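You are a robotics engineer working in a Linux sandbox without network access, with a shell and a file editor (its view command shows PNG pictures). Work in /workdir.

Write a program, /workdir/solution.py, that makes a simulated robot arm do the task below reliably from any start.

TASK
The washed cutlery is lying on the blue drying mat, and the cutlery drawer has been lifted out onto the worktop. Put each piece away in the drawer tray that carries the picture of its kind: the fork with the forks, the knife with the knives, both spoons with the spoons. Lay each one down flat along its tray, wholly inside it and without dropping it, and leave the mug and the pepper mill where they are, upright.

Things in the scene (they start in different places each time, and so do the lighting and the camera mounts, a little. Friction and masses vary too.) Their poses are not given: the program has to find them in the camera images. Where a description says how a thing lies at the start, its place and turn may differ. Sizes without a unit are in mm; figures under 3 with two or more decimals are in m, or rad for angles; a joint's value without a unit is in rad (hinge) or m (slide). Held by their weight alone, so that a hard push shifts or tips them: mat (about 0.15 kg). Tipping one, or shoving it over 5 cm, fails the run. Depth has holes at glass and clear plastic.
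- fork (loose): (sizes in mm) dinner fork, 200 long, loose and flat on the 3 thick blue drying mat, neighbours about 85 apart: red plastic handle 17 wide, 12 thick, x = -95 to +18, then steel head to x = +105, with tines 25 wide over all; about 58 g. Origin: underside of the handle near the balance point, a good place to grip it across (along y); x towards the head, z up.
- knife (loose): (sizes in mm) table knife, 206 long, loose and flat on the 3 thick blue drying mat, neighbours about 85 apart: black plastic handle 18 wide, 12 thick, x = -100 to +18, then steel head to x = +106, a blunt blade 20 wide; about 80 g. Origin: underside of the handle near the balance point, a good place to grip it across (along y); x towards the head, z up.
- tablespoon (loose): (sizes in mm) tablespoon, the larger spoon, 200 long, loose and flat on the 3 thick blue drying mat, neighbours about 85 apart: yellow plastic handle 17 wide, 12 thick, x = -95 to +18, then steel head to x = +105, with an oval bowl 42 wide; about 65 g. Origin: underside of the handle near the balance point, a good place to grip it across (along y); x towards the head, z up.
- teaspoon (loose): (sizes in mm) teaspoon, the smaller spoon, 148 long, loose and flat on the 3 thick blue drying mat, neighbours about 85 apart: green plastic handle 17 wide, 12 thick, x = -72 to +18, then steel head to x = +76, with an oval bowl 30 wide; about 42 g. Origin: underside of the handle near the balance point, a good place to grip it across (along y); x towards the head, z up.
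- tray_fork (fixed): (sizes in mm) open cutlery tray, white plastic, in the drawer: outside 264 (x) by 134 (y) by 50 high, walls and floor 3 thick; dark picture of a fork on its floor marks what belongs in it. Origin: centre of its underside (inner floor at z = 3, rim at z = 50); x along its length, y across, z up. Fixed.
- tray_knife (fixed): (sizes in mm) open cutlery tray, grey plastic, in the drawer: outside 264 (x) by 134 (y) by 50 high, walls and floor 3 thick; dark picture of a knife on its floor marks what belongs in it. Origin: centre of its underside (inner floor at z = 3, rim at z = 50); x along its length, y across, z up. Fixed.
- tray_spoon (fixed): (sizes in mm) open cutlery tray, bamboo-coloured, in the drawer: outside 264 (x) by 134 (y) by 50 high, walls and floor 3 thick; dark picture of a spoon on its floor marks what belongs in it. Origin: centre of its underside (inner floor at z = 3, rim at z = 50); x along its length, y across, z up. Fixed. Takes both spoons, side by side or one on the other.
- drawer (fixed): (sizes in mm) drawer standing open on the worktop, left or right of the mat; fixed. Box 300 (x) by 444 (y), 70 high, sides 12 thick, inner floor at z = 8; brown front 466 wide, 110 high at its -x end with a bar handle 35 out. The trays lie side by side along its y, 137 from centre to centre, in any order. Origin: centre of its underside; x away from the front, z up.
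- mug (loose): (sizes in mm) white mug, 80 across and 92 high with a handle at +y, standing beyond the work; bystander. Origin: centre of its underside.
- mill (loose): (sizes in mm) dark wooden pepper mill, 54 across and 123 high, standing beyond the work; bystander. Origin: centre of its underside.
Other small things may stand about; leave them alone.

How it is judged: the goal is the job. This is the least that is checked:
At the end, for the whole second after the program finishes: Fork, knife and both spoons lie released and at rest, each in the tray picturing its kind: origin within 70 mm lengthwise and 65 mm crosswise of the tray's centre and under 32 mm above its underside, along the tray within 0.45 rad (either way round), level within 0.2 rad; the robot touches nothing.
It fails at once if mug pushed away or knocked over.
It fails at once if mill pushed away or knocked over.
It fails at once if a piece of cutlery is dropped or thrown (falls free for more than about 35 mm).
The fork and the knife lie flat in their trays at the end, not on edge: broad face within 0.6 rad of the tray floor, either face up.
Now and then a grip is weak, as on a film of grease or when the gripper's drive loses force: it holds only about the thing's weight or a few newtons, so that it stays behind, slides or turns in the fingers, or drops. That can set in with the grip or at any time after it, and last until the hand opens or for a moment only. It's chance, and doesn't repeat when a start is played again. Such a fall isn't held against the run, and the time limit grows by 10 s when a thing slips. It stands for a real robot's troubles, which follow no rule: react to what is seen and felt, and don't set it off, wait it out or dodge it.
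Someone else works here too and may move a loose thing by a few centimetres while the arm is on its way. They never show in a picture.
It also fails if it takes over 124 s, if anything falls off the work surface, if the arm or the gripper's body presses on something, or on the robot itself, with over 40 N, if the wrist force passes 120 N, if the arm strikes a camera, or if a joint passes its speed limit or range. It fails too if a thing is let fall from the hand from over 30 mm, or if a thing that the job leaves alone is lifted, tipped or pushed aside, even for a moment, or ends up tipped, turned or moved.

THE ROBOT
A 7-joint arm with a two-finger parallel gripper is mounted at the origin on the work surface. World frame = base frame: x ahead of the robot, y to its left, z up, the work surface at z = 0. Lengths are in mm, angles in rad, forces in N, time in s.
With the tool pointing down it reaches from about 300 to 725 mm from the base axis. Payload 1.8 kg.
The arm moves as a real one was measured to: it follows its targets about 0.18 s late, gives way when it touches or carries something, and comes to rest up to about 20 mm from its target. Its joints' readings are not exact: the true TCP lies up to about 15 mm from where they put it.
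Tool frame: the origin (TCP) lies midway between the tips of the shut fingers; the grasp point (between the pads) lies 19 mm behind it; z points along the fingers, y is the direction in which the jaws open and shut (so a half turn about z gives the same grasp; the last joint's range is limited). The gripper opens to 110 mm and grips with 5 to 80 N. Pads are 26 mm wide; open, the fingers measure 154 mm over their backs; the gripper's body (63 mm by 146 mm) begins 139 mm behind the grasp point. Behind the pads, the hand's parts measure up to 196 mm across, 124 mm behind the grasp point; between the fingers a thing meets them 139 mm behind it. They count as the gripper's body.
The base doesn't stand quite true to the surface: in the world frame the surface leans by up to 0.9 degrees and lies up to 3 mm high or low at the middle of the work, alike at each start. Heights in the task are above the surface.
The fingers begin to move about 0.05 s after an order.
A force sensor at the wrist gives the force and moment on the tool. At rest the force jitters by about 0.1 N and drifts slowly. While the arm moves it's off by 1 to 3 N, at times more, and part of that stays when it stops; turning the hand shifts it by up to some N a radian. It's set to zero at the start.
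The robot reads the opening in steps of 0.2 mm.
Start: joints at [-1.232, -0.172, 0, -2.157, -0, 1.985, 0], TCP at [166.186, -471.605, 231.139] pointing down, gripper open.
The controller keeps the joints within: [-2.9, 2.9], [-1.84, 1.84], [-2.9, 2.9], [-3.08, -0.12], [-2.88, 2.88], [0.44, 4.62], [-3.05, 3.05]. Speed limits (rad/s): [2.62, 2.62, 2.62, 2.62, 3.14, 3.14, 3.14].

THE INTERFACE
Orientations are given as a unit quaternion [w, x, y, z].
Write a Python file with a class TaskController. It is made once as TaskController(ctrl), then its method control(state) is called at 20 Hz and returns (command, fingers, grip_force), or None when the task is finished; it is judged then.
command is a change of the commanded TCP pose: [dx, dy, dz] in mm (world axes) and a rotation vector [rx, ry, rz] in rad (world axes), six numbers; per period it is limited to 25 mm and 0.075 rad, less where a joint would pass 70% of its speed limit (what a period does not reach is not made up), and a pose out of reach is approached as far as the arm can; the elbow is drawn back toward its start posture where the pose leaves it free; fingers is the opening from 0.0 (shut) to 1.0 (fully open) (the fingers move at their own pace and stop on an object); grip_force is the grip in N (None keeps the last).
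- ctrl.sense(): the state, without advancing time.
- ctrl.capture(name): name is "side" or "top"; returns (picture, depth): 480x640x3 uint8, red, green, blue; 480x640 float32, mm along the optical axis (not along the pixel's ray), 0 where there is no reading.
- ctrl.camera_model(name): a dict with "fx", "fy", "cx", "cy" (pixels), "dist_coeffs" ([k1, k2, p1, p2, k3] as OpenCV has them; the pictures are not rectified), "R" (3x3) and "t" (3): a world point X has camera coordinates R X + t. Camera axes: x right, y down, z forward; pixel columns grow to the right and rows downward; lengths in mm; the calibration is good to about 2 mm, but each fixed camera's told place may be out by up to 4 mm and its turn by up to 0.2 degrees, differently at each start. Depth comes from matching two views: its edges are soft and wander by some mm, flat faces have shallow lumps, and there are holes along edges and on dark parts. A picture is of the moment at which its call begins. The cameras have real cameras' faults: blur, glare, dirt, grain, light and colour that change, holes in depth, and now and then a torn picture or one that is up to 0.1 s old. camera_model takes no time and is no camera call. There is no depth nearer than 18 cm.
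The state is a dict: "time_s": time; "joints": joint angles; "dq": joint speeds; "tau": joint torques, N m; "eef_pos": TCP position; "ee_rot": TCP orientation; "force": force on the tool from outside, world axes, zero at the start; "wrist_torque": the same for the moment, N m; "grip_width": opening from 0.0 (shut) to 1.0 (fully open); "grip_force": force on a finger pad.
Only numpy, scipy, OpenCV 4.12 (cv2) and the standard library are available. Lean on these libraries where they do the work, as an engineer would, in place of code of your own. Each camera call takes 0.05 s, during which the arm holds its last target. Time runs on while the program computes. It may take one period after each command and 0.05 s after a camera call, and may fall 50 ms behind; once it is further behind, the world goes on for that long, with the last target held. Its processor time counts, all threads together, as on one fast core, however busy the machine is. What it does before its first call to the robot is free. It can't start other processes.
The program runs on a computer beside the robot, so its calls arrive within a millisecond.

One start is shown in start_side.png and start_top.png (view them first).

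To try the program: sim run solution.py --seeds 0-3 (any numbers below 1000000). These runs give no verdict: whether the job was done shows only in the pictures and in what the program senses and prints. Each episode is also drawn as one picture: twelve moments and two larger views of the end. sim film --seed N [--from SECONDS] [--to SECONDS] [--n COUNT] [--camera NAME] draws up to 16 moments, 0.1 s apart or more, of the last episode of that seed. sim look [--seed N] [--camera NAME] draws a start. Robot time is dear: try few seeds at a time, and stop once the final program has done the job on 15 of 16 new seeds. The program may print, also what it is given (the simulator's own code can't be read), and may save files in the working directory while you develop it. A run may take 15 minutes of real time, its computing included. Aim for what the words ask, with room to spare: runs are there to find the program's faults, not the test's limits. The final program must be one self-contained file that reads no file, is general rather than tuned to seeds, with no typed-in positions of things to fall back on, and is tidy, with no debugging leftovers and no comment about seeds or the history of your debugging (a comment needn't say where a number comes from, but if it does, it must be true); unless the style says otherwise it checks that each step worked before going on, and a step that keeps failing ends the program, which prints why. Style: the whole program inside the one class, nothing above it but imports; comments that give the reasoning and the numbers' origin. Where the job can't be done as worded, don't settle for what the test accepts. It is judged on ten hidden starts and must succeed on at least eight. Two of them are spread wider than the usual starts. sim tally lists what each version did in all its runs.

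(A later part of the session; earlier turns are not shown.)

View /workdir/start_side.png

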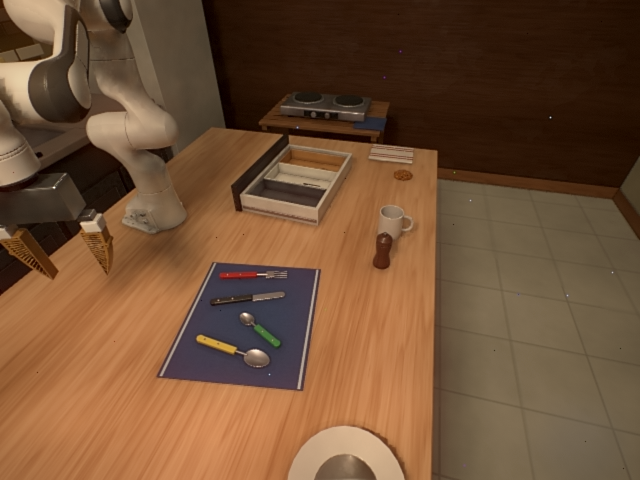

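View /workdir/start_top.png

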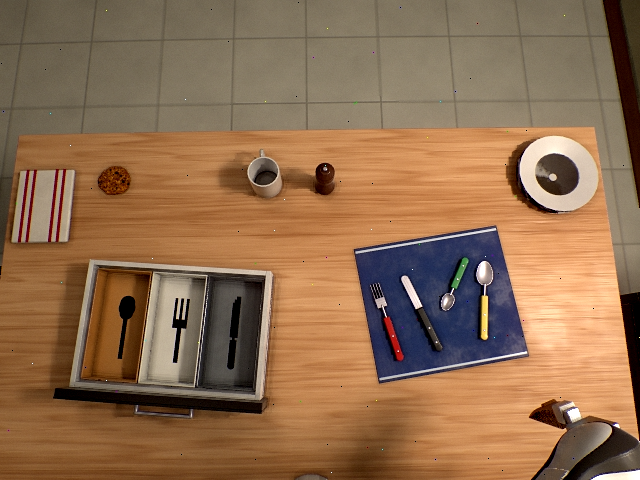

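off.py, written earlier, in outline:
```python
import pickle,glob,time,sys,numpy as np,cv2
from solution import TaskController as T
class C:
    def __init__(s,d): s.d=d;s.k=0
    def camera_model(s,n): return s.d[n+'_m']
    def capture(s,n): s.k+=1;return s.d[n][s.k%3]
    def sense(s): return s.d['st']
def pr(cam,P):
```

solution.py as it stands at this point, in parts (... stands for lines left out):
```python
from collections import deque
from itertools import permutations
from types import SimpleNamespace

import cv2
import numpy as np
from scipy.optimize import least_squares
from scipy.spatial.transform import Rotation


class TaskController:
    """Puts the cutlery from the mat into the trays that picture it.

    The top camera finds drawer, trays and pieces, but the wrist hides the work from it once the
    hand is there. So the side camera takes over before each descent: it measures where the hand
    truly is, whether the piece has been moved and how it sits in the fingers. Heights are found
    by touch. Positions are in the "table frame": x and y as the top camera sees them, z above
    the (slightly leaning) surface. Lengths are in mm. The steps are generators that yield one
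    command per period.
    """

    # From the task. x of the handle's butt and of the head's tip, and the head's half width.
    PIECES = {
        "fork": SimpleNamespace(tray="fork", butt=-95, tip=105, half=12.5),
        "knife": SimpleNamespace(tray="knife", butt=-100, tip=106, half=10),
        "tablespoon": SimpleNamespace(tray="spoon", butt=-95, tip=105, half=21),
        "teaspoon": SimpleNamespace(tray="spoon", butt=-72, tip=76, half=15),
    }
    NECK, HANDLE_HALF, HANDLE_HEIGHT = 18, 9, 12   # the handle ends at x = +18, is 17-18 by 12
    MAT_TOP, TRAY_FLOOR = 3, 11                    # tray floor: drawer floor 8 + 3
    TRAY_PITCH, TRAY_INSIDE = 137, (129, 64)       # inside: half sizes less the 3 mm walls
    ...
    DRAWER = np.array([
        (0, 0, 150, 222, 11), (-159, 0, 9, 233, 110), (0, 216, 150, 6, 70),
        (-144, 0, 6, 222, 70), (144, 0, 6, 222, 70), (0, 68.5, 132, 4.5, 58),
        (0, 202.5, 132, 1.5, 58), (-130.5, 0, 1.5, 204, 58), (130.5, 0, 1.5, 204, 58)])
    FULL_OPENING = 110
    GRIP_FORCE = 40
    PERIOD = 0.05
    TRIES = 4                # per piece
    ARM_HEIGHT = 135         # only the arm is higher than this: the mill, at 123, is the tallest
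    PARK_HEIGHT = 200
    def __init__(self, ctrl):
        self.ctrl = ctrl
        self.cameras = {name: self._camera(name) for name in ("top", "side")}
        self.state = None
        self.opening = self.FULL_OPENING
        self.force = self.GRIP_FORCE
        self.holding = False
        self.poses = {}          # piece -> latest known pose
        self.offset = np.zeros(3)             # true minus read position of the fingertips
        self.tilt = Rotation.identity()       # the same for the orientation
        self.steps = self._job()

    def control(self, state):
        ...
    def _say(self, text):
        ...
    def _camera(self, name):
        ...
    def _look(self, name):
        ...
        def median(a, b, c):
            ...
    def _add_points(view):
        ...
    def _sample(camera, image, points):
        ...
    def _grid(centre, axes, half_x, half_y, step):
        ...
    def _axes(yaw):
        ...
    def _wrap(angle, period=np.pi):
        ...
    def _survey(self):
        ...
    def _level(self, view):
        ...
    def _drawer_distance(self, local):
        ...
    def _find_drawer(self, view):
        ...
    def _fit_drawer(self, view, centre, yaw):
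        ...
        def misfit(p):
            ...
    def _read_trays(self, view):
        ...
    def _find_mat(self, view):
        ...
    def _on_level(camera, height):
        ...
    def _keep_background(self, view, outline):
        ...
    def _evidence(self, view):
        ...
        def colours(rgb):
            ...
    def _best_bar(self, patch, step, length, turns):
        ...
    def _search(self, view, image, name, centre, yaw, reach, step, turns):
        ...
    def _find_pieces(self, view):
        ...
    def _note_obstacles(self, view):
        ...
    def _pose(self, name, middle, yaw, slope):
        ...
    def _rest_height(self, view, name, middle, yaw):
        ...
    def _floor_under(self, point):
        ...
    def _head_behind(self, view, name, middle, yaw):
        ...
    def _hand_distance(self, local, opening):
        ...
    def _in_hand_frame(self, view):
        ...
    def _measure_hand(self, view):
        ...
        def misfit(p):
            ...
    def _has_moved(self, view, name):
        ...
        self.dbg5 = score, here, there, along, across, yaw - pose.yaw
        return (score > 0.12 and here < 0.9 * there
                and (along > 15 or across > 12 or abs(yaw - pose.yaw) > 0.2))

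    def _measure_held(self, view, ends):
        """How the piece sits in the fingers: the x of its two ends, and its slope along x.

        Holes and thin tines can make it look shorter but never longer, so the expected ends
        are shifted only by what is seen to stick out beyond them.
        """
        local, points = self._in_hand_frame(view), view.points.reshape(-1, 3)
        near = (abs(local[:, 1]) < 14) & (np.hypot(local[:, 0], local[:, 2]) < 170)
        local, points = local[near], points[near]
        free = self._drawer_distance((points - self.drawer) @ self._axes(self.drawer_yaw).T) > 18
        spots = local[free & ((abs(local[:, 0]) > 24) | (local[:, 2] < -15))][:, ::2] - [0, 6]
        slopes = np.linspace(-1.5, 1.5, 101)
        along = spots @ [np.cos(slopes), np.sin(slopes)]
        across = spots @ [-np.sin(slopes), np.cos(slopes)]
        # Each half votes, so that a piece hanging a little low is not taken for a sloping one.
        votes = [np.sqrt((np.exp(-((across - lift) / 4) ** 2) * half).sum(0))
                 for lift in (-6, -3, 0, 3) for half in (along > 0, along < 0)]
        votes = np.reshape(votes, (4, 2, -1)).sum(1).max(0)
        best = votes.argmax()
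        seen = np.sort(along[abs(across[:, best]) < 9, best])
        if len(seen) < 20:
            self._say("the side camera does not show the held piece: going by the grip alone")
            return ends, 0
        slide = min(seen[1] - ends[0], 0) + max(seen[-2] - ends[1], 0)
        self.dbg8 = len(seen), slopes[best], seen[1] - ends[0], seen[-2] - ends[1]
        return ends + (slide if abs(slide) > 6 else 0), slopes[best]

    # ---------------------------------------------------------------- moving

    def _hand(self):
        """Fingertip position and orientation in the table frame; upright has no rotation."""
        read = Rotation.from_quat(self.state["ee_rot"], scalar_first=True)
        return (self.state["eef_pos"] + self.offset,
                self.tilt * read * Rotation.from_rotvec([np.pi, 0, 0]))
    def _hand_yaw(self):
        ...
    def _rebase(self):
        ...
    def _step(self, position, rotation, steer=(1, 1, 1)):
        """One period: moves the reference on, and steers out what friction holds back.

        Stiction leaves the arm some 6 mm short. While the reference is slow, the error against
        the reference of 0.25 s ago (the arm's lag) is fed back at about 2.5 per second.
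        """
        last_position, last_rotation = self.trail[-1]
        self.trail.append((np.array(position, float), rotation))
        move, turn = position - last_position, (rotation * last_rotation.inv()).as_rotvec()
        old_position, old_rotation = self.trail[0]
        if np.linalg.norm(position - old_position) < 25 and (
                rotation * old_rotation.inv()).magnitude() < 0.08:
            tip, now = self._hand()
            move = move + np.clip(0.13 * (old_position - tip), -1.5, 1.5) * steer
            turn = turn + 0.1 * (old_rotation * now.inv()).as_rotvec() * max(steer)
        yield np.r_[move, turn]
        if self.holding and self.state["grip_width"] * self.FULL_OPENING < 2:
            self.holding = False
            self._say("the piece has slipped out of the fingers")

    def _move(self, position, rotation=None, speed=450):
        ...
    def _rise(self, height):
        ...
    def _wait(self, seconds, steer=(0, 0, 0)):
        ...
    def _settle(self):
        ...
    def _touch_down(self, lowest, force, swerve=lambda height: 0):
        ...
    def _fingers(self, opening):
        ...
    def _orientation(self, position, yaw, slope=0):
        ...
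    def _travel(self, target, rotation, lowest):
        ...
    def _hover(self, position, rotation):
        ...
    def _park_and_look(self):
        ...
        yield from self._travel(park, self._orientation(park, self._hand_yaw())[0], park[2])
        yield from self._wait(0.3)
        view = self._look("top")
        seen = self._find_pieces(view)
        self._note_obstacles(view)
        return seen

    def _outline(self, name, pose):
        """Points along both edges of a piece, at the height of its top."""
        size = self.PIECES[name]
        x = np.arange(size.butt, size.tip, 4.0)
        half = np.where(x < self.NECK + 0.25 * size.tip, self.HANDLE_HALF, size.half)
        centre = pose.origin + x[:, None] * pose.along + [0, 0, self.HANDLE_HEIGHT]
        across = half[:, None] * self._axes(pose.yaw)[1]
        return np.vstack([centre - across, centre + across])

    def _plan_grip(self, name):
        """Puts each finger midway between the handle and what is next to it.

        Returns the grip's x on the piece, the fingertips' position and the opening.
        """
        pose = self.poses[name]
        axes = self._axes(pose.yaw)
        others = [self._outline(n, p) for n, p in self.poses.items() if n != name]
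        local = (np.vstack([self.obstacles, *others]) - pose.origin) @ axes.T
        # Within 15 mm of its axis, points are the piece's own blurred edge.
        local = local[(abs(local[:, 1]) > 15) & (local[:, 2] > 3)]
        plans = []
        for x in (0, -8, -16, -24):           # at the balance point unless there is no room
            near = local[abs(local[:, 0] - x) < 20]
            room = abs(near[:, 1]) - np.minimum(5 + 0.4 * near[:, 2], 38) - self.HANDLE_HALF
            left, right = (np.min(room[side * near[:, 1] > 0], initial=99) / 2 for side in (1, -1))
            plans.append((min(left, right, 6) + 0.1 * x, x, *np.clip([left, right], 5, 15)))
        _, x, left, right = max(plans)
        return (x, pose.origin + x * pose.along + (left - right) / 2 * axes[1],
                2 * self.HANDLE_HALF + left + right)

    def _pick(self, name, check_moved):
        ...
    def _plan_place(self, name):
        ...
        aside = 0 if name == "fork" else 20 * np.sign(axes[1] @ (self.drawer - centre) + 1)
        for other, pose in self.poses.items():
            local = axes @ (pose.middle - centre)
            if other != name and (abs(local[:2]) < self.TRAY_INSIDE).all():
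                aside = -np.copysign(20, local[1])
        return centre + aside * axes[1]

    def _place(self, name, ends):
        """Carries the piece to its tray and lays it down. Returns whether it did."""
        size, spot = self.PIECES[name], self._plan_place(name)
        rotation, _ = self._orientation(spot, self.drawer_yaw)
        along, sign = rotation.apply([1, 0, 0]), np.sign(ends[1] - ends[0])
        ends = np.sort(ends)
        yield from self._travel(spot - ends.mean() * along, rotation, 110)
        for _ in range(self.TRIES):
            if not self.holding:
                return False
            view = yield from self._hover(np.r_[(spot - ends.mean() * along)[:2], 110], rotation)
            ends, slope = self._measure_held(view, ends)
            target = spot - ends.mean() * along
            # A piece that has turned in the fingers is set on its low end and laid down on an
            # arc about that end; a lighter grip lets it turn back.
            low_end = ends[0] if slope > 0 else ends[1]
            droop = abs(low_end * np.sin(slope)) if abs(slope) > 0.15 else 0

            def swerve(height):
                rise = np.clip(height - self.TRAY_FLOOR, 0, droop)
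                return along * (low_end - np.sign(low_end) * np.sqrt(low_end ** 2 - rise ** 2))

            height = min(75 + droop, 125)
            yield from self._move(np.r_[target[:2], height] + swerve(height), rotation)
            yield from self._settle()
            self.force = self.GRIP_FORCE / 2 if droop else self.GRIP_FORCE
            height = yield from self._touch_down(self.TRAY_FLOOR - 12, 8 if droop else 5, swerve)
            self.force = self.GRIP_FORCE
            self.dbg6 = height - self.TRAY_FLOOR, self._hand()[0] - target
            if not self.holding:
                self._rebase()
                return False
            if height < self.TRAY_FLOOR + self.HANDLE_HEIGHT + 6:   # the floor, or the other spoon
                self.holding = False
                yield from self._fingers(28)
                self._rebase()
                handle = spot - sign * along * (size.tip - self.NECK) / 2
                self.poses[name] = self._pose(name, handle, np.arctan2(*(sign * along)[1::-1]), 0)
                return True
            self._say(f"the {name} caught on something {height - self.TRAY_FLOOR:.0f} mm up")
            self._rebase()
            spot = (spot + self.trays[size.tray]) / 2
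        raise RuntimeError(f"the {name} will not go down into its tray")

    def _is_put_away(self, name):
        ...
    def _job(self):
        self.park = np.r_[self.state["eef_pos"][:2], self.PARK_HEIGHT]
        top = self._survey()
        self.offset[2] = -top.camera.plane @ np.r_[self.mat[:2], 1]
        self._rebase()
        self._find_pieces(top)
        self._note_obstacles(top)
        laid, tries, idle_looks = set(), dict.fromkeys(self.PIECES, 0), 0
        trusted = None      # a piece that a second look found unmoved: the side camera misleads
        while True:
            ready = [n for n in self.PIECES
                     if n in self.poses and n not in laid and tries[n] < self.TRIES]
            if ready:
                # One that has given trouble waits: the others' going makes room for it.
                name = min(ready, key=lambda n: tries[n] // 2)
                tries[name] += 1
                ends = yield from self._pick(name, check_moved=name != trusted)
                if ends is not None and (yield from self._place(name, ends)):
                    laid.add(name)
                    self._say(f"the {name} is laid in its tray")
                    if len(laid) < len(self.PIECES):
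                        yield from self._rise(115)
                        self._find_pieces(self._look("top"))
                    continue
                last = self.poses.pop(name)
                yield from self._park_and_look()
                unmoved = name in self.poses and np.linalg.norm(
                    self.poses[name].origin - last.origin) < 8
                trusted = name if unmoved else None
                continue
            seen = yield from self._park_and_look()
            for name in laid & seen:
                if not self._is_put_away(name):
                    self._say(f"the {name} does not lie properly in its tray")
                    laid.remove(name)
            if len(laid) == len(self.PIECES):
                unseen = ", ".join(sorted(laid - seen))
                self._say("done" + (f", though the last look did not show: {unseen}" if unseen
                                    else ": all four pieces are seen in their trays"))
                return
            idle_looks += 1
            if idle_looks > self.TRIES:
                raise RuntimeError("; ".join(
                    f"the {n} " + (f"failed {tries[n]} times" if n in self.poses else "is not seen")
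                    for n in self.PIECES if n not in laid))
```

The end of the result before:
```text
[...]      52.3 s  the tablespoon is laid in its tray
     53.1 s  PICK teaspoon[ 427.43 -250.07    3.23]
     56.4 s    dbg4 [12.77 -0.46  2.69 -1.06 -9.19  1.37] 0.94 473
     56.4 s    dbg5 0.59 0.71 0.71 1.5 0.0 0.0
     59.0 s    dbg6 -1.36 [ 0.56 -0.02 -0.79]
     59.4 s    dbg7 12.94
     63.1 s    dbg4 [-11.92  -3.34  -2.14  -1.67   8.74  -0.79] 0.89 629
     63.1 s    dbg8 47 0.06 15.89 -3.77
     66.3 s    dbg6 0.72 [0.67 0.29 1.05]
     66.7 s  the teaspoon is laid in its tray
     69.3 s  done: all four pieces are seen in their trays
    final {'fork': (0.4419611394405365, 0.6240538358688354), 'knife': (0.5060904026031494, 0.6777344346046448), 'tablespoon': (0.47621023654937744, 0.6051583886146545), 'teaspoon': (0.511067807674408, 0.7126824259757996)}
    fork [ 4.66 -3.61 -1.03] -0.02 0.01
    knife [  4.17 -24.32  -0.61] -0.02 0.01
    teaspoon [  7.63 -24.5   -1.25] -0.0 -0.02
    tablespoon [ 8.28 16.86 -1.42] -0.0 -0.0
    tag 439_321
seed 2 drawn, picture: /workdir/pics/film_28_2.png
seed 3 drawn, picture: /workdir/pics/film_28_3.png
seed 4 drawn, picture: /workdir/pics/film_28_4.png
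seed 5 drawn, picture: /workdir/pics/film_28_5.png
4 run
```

```bash
cd /workdir; cat > rep.py <<'E'
import pickle,cv2,numpy as np,sys
from off import T,draw,pr
from types import SimpleNamespace as NS
class C:
    def __init__(s,d): s.d=d
    def camera_model(s,n): return s.d[n+'_m']
def load(tag):
    d=pickle.load(open(f'data/r{tag}.pkl' if not tag.endswith('pkl') else tag,'rb'));t=T(C(d));t.dbg2={};t.dbg3={}
    def mk(v):
        w=NS(camera=t.cameras[v['name']],depth=v['depth'],rgb=v['rgb'].astype(np.float32));t._add_points(w);t.state=v['state']
        if v['offset'] is not None: t.offset=v['offset'].copy();t.tilt=v['tilt']
        return w
    it=iter(d['views']);t._look=lambda n:mk(next(it));t._survey()
    return d,t,mk
if __name__=='__main__':
  I=[]
  for tag in sys.argv[1:]:
    d,t,mk=load(tag)
    for v in d['views']:
        if not v['holding']: continue
        w=mk(v);t._measure_hand(w);Q=t._in_hand_frame(w);col=v['rgb'].reshape(-1,3)
        tip=t._hand()[0];u=pr(w.camera,tip)[0]
        a=cv2.resize(cv2.getRectSubPix(v['rgb'][...,::-1].copy(),(120,60),tuple(u)),None,fx=3,fy=3,interpolation=cv2.INTER_CUBIC)
        im=np.full((180,500,3),255,np.uint8)
        k=(abs(Q[:,1])<14)&(abs(Q[:,0])<170)&(abs(Q[:,2])<60)
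        for q,c in zip(Q[k],col[k]): cv2.circle(im,(int(250+1.5*q[0]),int(90-1.5*q[2])),2,tuple(int(x) for x in c[::-1]),-1)
        I.append(np.hstack([a,im]))
  if len(I)%2:I.append(I[0]*0)
  cv2.imwrite('m.png',np.vstack([np.hstack(I[i:i+2]) for i in range(0,len(I),2)]))
E
python3 rep.py 460_-386 424_372 528_-155
```

View /workdir/m.png

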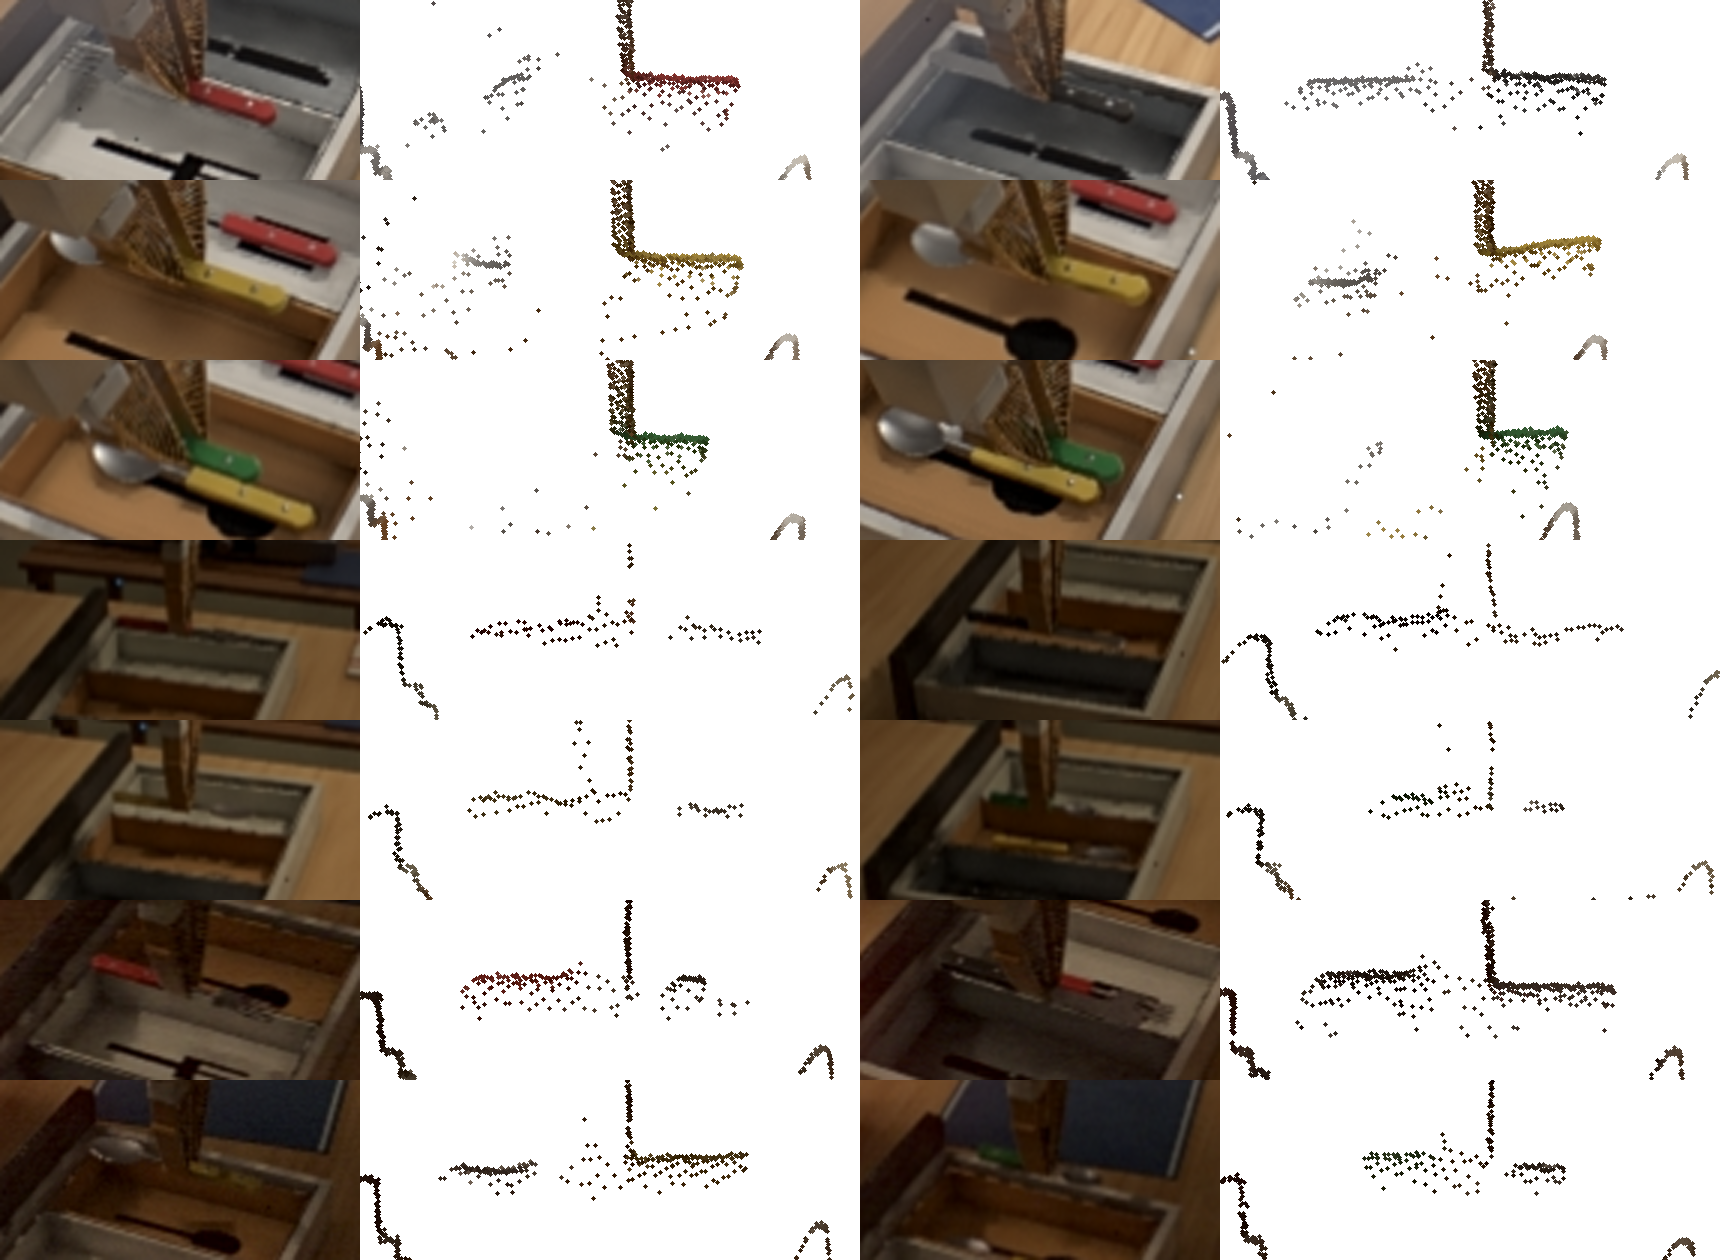

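```bash
cd /workdir; python3 - <<'E'
s=open('solution.py').read()
def rep(a,b,new,incl=False):
    global s
    i=s.index(a); j=s.index(b,i) if b else len(s)
    s=s[:i]+new+s[j:]
def sub(a,b):
    global s
    assert s.count(a)==1,a
    s=s.replace(a,b)
sub("from scipy.spatial.transform","from scipy.spatial import KDTree\nfrom scipy.spatial.transform")
rep("    # From the task. x of","    NECK,",'''    # From the task: x of the handle's butt and of the head's tip, and the head's half width.
    # The spoons go first, which leaves room on the mat should fork or knife need tipping over.
    PIECES = {
        "tablespoon": SimpleNamespace(tray="spoon", butt=-95, tip=105, half=21),
        "teaspoon": SimpleNamespace(tray="spoon", butt=-72, tip=76, half=15),
        "fork": SimpleNamespace(tray="fork", butt=-95, tip=105, half=12.5),
        "knife": SimpleNamespace(tray="knife", butt=-100, tip=106, half=10),
    }
''')
rep("        Holes and thin tines","        slopes = np.lin",'''        Holes, thin tines and the near finger can make it look shorter, so a slide counts only
        as far as one end sticks out and the other falls short.
        """
        local, points = self._in_hand_frame(view), view.points.reshape(-1, 3)
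        near = (abs(local[:, 1]) < 14) & (np.hypot(local[:, 0], local[:, 2]) < 170)
        local, points = local[near], points[near]
        free = self._drawer_distance((points - self.drawer) @ self._axes(self.drawer_yaw).T) > 18
        # Soft depth edges strew points about; unlike those of a surface they have few neighbours.
        pixel = np.linalg.norm(self._hand()[0] - view.camera.origin) / view.camera.matrix[0, 0]
        dense = KDTree(local).query_ball_point(local, 2.4 * pixel, return_length=True) >= 5
        beside = (abs(local[:, 0]) > 24) | (local[:, 2] < -15)           # not on the fingers
        spots = local[free & dense & beside][:, ::2] - [0, self.HANDLE_HEIGHT / 2]
''')
rep("        if len(seen) < 20:","    # ---------------------------------------------------------------- moving",'''        if len(seen) < 15:
            self._say("the side camera does not show the held piece: going by the grip alone")
            return ends, 0
        shifts = seen[[1, -2]] - ends
        slide = np.median([*shifts, 0])
        self.dbg8 = len(seen), slopes[best], shifts
        return ends + (slide if abs(slide) > 6 else 0), slopes[best]

''')
sub('''    def _place(self, name, ends):''','''    def _on_edge(self, name):
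        """Whether fork or knife is held by the handle's 12 mm: the pads give about 3 mm, so that
        reads near 9, and a flat one 13 or more. A spoon rolls off its edge by itself."""
        return (self.holding and self.PIECES[name].tray != "spoon"
                and self.state["grip_width"] * self.FULL_OPENING < 11.3)

    def _tip_over(self, name):
        """Lets a piece held on edge go on the mat, leaning, so that it sinks onto its face.

        The 12 by 18 handle tips at atan(12 / 18) = 0.59 rad. A tray has no room for the lean.
        """
        self._say(f"the {name} is on edge: tipping it over on the mat")
        radial = np.arctan2(self.mat[1], self.mat[0])
        axes = self._axes(radial)
        others = np.vstack([self.obstacles, *self._outlines(but=name)])

        def room(spot):
            return min((abs((others - spot) @ axes[:2].T) - [0, 110]).max(1).min(), 60)

        spot = max((self.mat + out * axes[0] + aside * axes[1]
                    for aside in (0, -50, 50) for out in (0, 50, -50, 100, -100)), key=room)
        upright, _ = self._orientation(spot, radial + np.pi / 2)
        lean = Rotation.from_rotvec(-0.8 * axes[1])          # the wrist towards the base
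        yield from self._travel(spot, upright, 110)
        yield from self._move(spot + [0, 0, 45], lean * upright)
        yield from self._settle()
        yield from self._touch_down(self.MAT_TOP - 15, 3)
        yield from self._let_go()
        yield from self._move(self.trail[-1][0] + lean.apply([0, 0, 70]))
        yield from self._move(spot + [0, 0, 110], upright)

    def _let_go(self):
        self.holding = False
        yield from self._fingers(28)          # 5 mm clear on each side
        self._rebase()

    def _place(self, name, gripped_ends):''')
sub('''        along, sign = rotation.apply([1, 0, 0]), np.sign(ends[1] - ends[0])
        ends = np.sort(ends)
        yield from self._travel(spot - ends.mean() * along, rotation, 110)
        for _ in range(self.TRIES):
            if not self.holding:
                return False
''','''        along, sign = rotation.apply([1, 0, 0]), np.sign(gripped_ends[1] - gripped_ends[0])
        ends = np.sort(gripped_ends)
        if not self._on_edge(name):
            yield from self._travel(spot - ends.mean() * along, rotation, 110)
        for _ in range(self.TRIES):
            if self._on_edge(name):
                yield from self._tip_over(name)
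            if not self.holding:
                return False
''')
sub("self._measure_held(view, ends)","self._measure_held(view, np.sort(gripped_ends))")
sub('''                self.holding = False
                yield from self._fingers(28)
                self._rebase()
''','''                yield from self._let_go()
''')
rep("    def _outline","    def _plan_grip",'''    def _outlines(self, but):
        """For each piece but one, points along both its edges, at the height of its top."""
        for name, pose in self.poses.items():
            if name != but:
                size = self.PIECES[name]
                x = np.arange(size.butt, size.tip, 4.0)
                half = np.where(x < self.NECK + 0.25 * size.tip, self.HANDLE_HALF, size.half)
                centre = pose.origin + x[:, None] * pose.along + [0, 0, self.HANDLE_HEIGHT]
                across = half[:, None] * self._axes(pose.yaw)[1]
                yield np.vstack([centre - across, centre + across])

''')
sub('''        others = [self._outline(n, p) for n, p in self.poses.items() if n != name]
        local = (np.vstack([self.obstacles, *others]) - pose.origin) @ axes.T''','''        local = (np.vstack([self.obstacles, *self._outlines(but=name)]) - pose.origin) @ axes.T''')
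sub('''                trusted = name if unmoved else None
''','''                trusted = name if unmoved else None
                # One that fell just right stays. Fork and knife might stand on edge, which only
                # a grip tells for sure, so they stay only if they cannot be gripped there.
                if name in self.poses and self._is_put_away(name) and (
                        self.PIECES[name].tray == "spoon" or unmoved):
                    self._say(f"the {name} already lies in its tray")
                    laid.add(name)
''')
open('solution.py','w').write(s)
E
cat > v9.py <<'E'
from rep import *
import glob
np.set_printoptions(suppress=True,precision=1)
for f in sorted(glob.glob('data/r*.pkl')):
    d,t,mk=load(f);o=[]
    for v in d['views']:
        if not v['holding']: continue
        w=mk(v)
        if f[6:-4] in('458_-376','390_304'): t.offset[2]-=7
        t._measure_hand(w);p=v['poses'][v['cur']];z=t.PIECES[v['cur']];sg=t._orientation(p.origin,p.yaw)[1];e=np.sort(sg*np.array([z.butt,z.tip]))
        t.dbg8=None;r=t._measure_held(w,e);o.append(f"{v['cur'][:2]} {t.dbg8 and t.dbg8[0]} {r[1]:.2f} {t.dbg8 and t.dbg8[2]} {r[0][0]-e[0]:.0f}")
    print(f,' | '.join(o))
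E
python3 v9.py
```

```text
data/r390_304.pkl kn 71 0.06 [ 10.4 -11.1] 0 | ta 79 -0.15 [18.8  0.2] 0 | te 46 0.06 [10.9 -5.6] 0
data/r424_372.pkl fo 29 -0.03 [11.4 -9. ] 0 | kn 43 -0.12 [ 14.4 -15.2] 0 | ta 40 -0.06 [ 10.5 -25.3] 0 | te 31 -0.06 [ 23.3 -15.4] 0
data/r439_321.pkl fo 54 -0.03 [ 16.5 -32.8] 0 | kn 37 0.06 [ 49.2 -15.6] 0 | ta 63 -0.03 [ 17.3 -12.7] 0 | te 41 0.06 [15.9 -3.8] 0
data/r458_-376.pkl fo 161 0.00 [ 28.9 -11.8] 0 | kn 258 -0.03 [124.2   3.8] 0 | ta 204 0.00 [ 3.3 -5.4] 0 | te 120 -0.06 [12.3 -1.4] 0
data/r460_-386.pkl fo 153 0.00 [ 34.  -10.1] 0 | kn 192 0.00 [ -0.5 -10.3] 0 | ta 221 0.03 [ 7.2 -7.6] 0 | ta 287 0.18 [-1.8 -8.1] 0 | te 132 -0.03 [100.1  -7.3] 0 | te 123 0.06 [100.7  -8.1] 0
data/r528_-155.pkl fo 92 0.00 [  5.7 -42.4] 0 | kn 205 -0.06 [  1.5 -10.3] 0 | ta 141 0.06 [ 2.4 -5.7] 0 | te 70 -0.09 [  4.3 -13.5] 0
```

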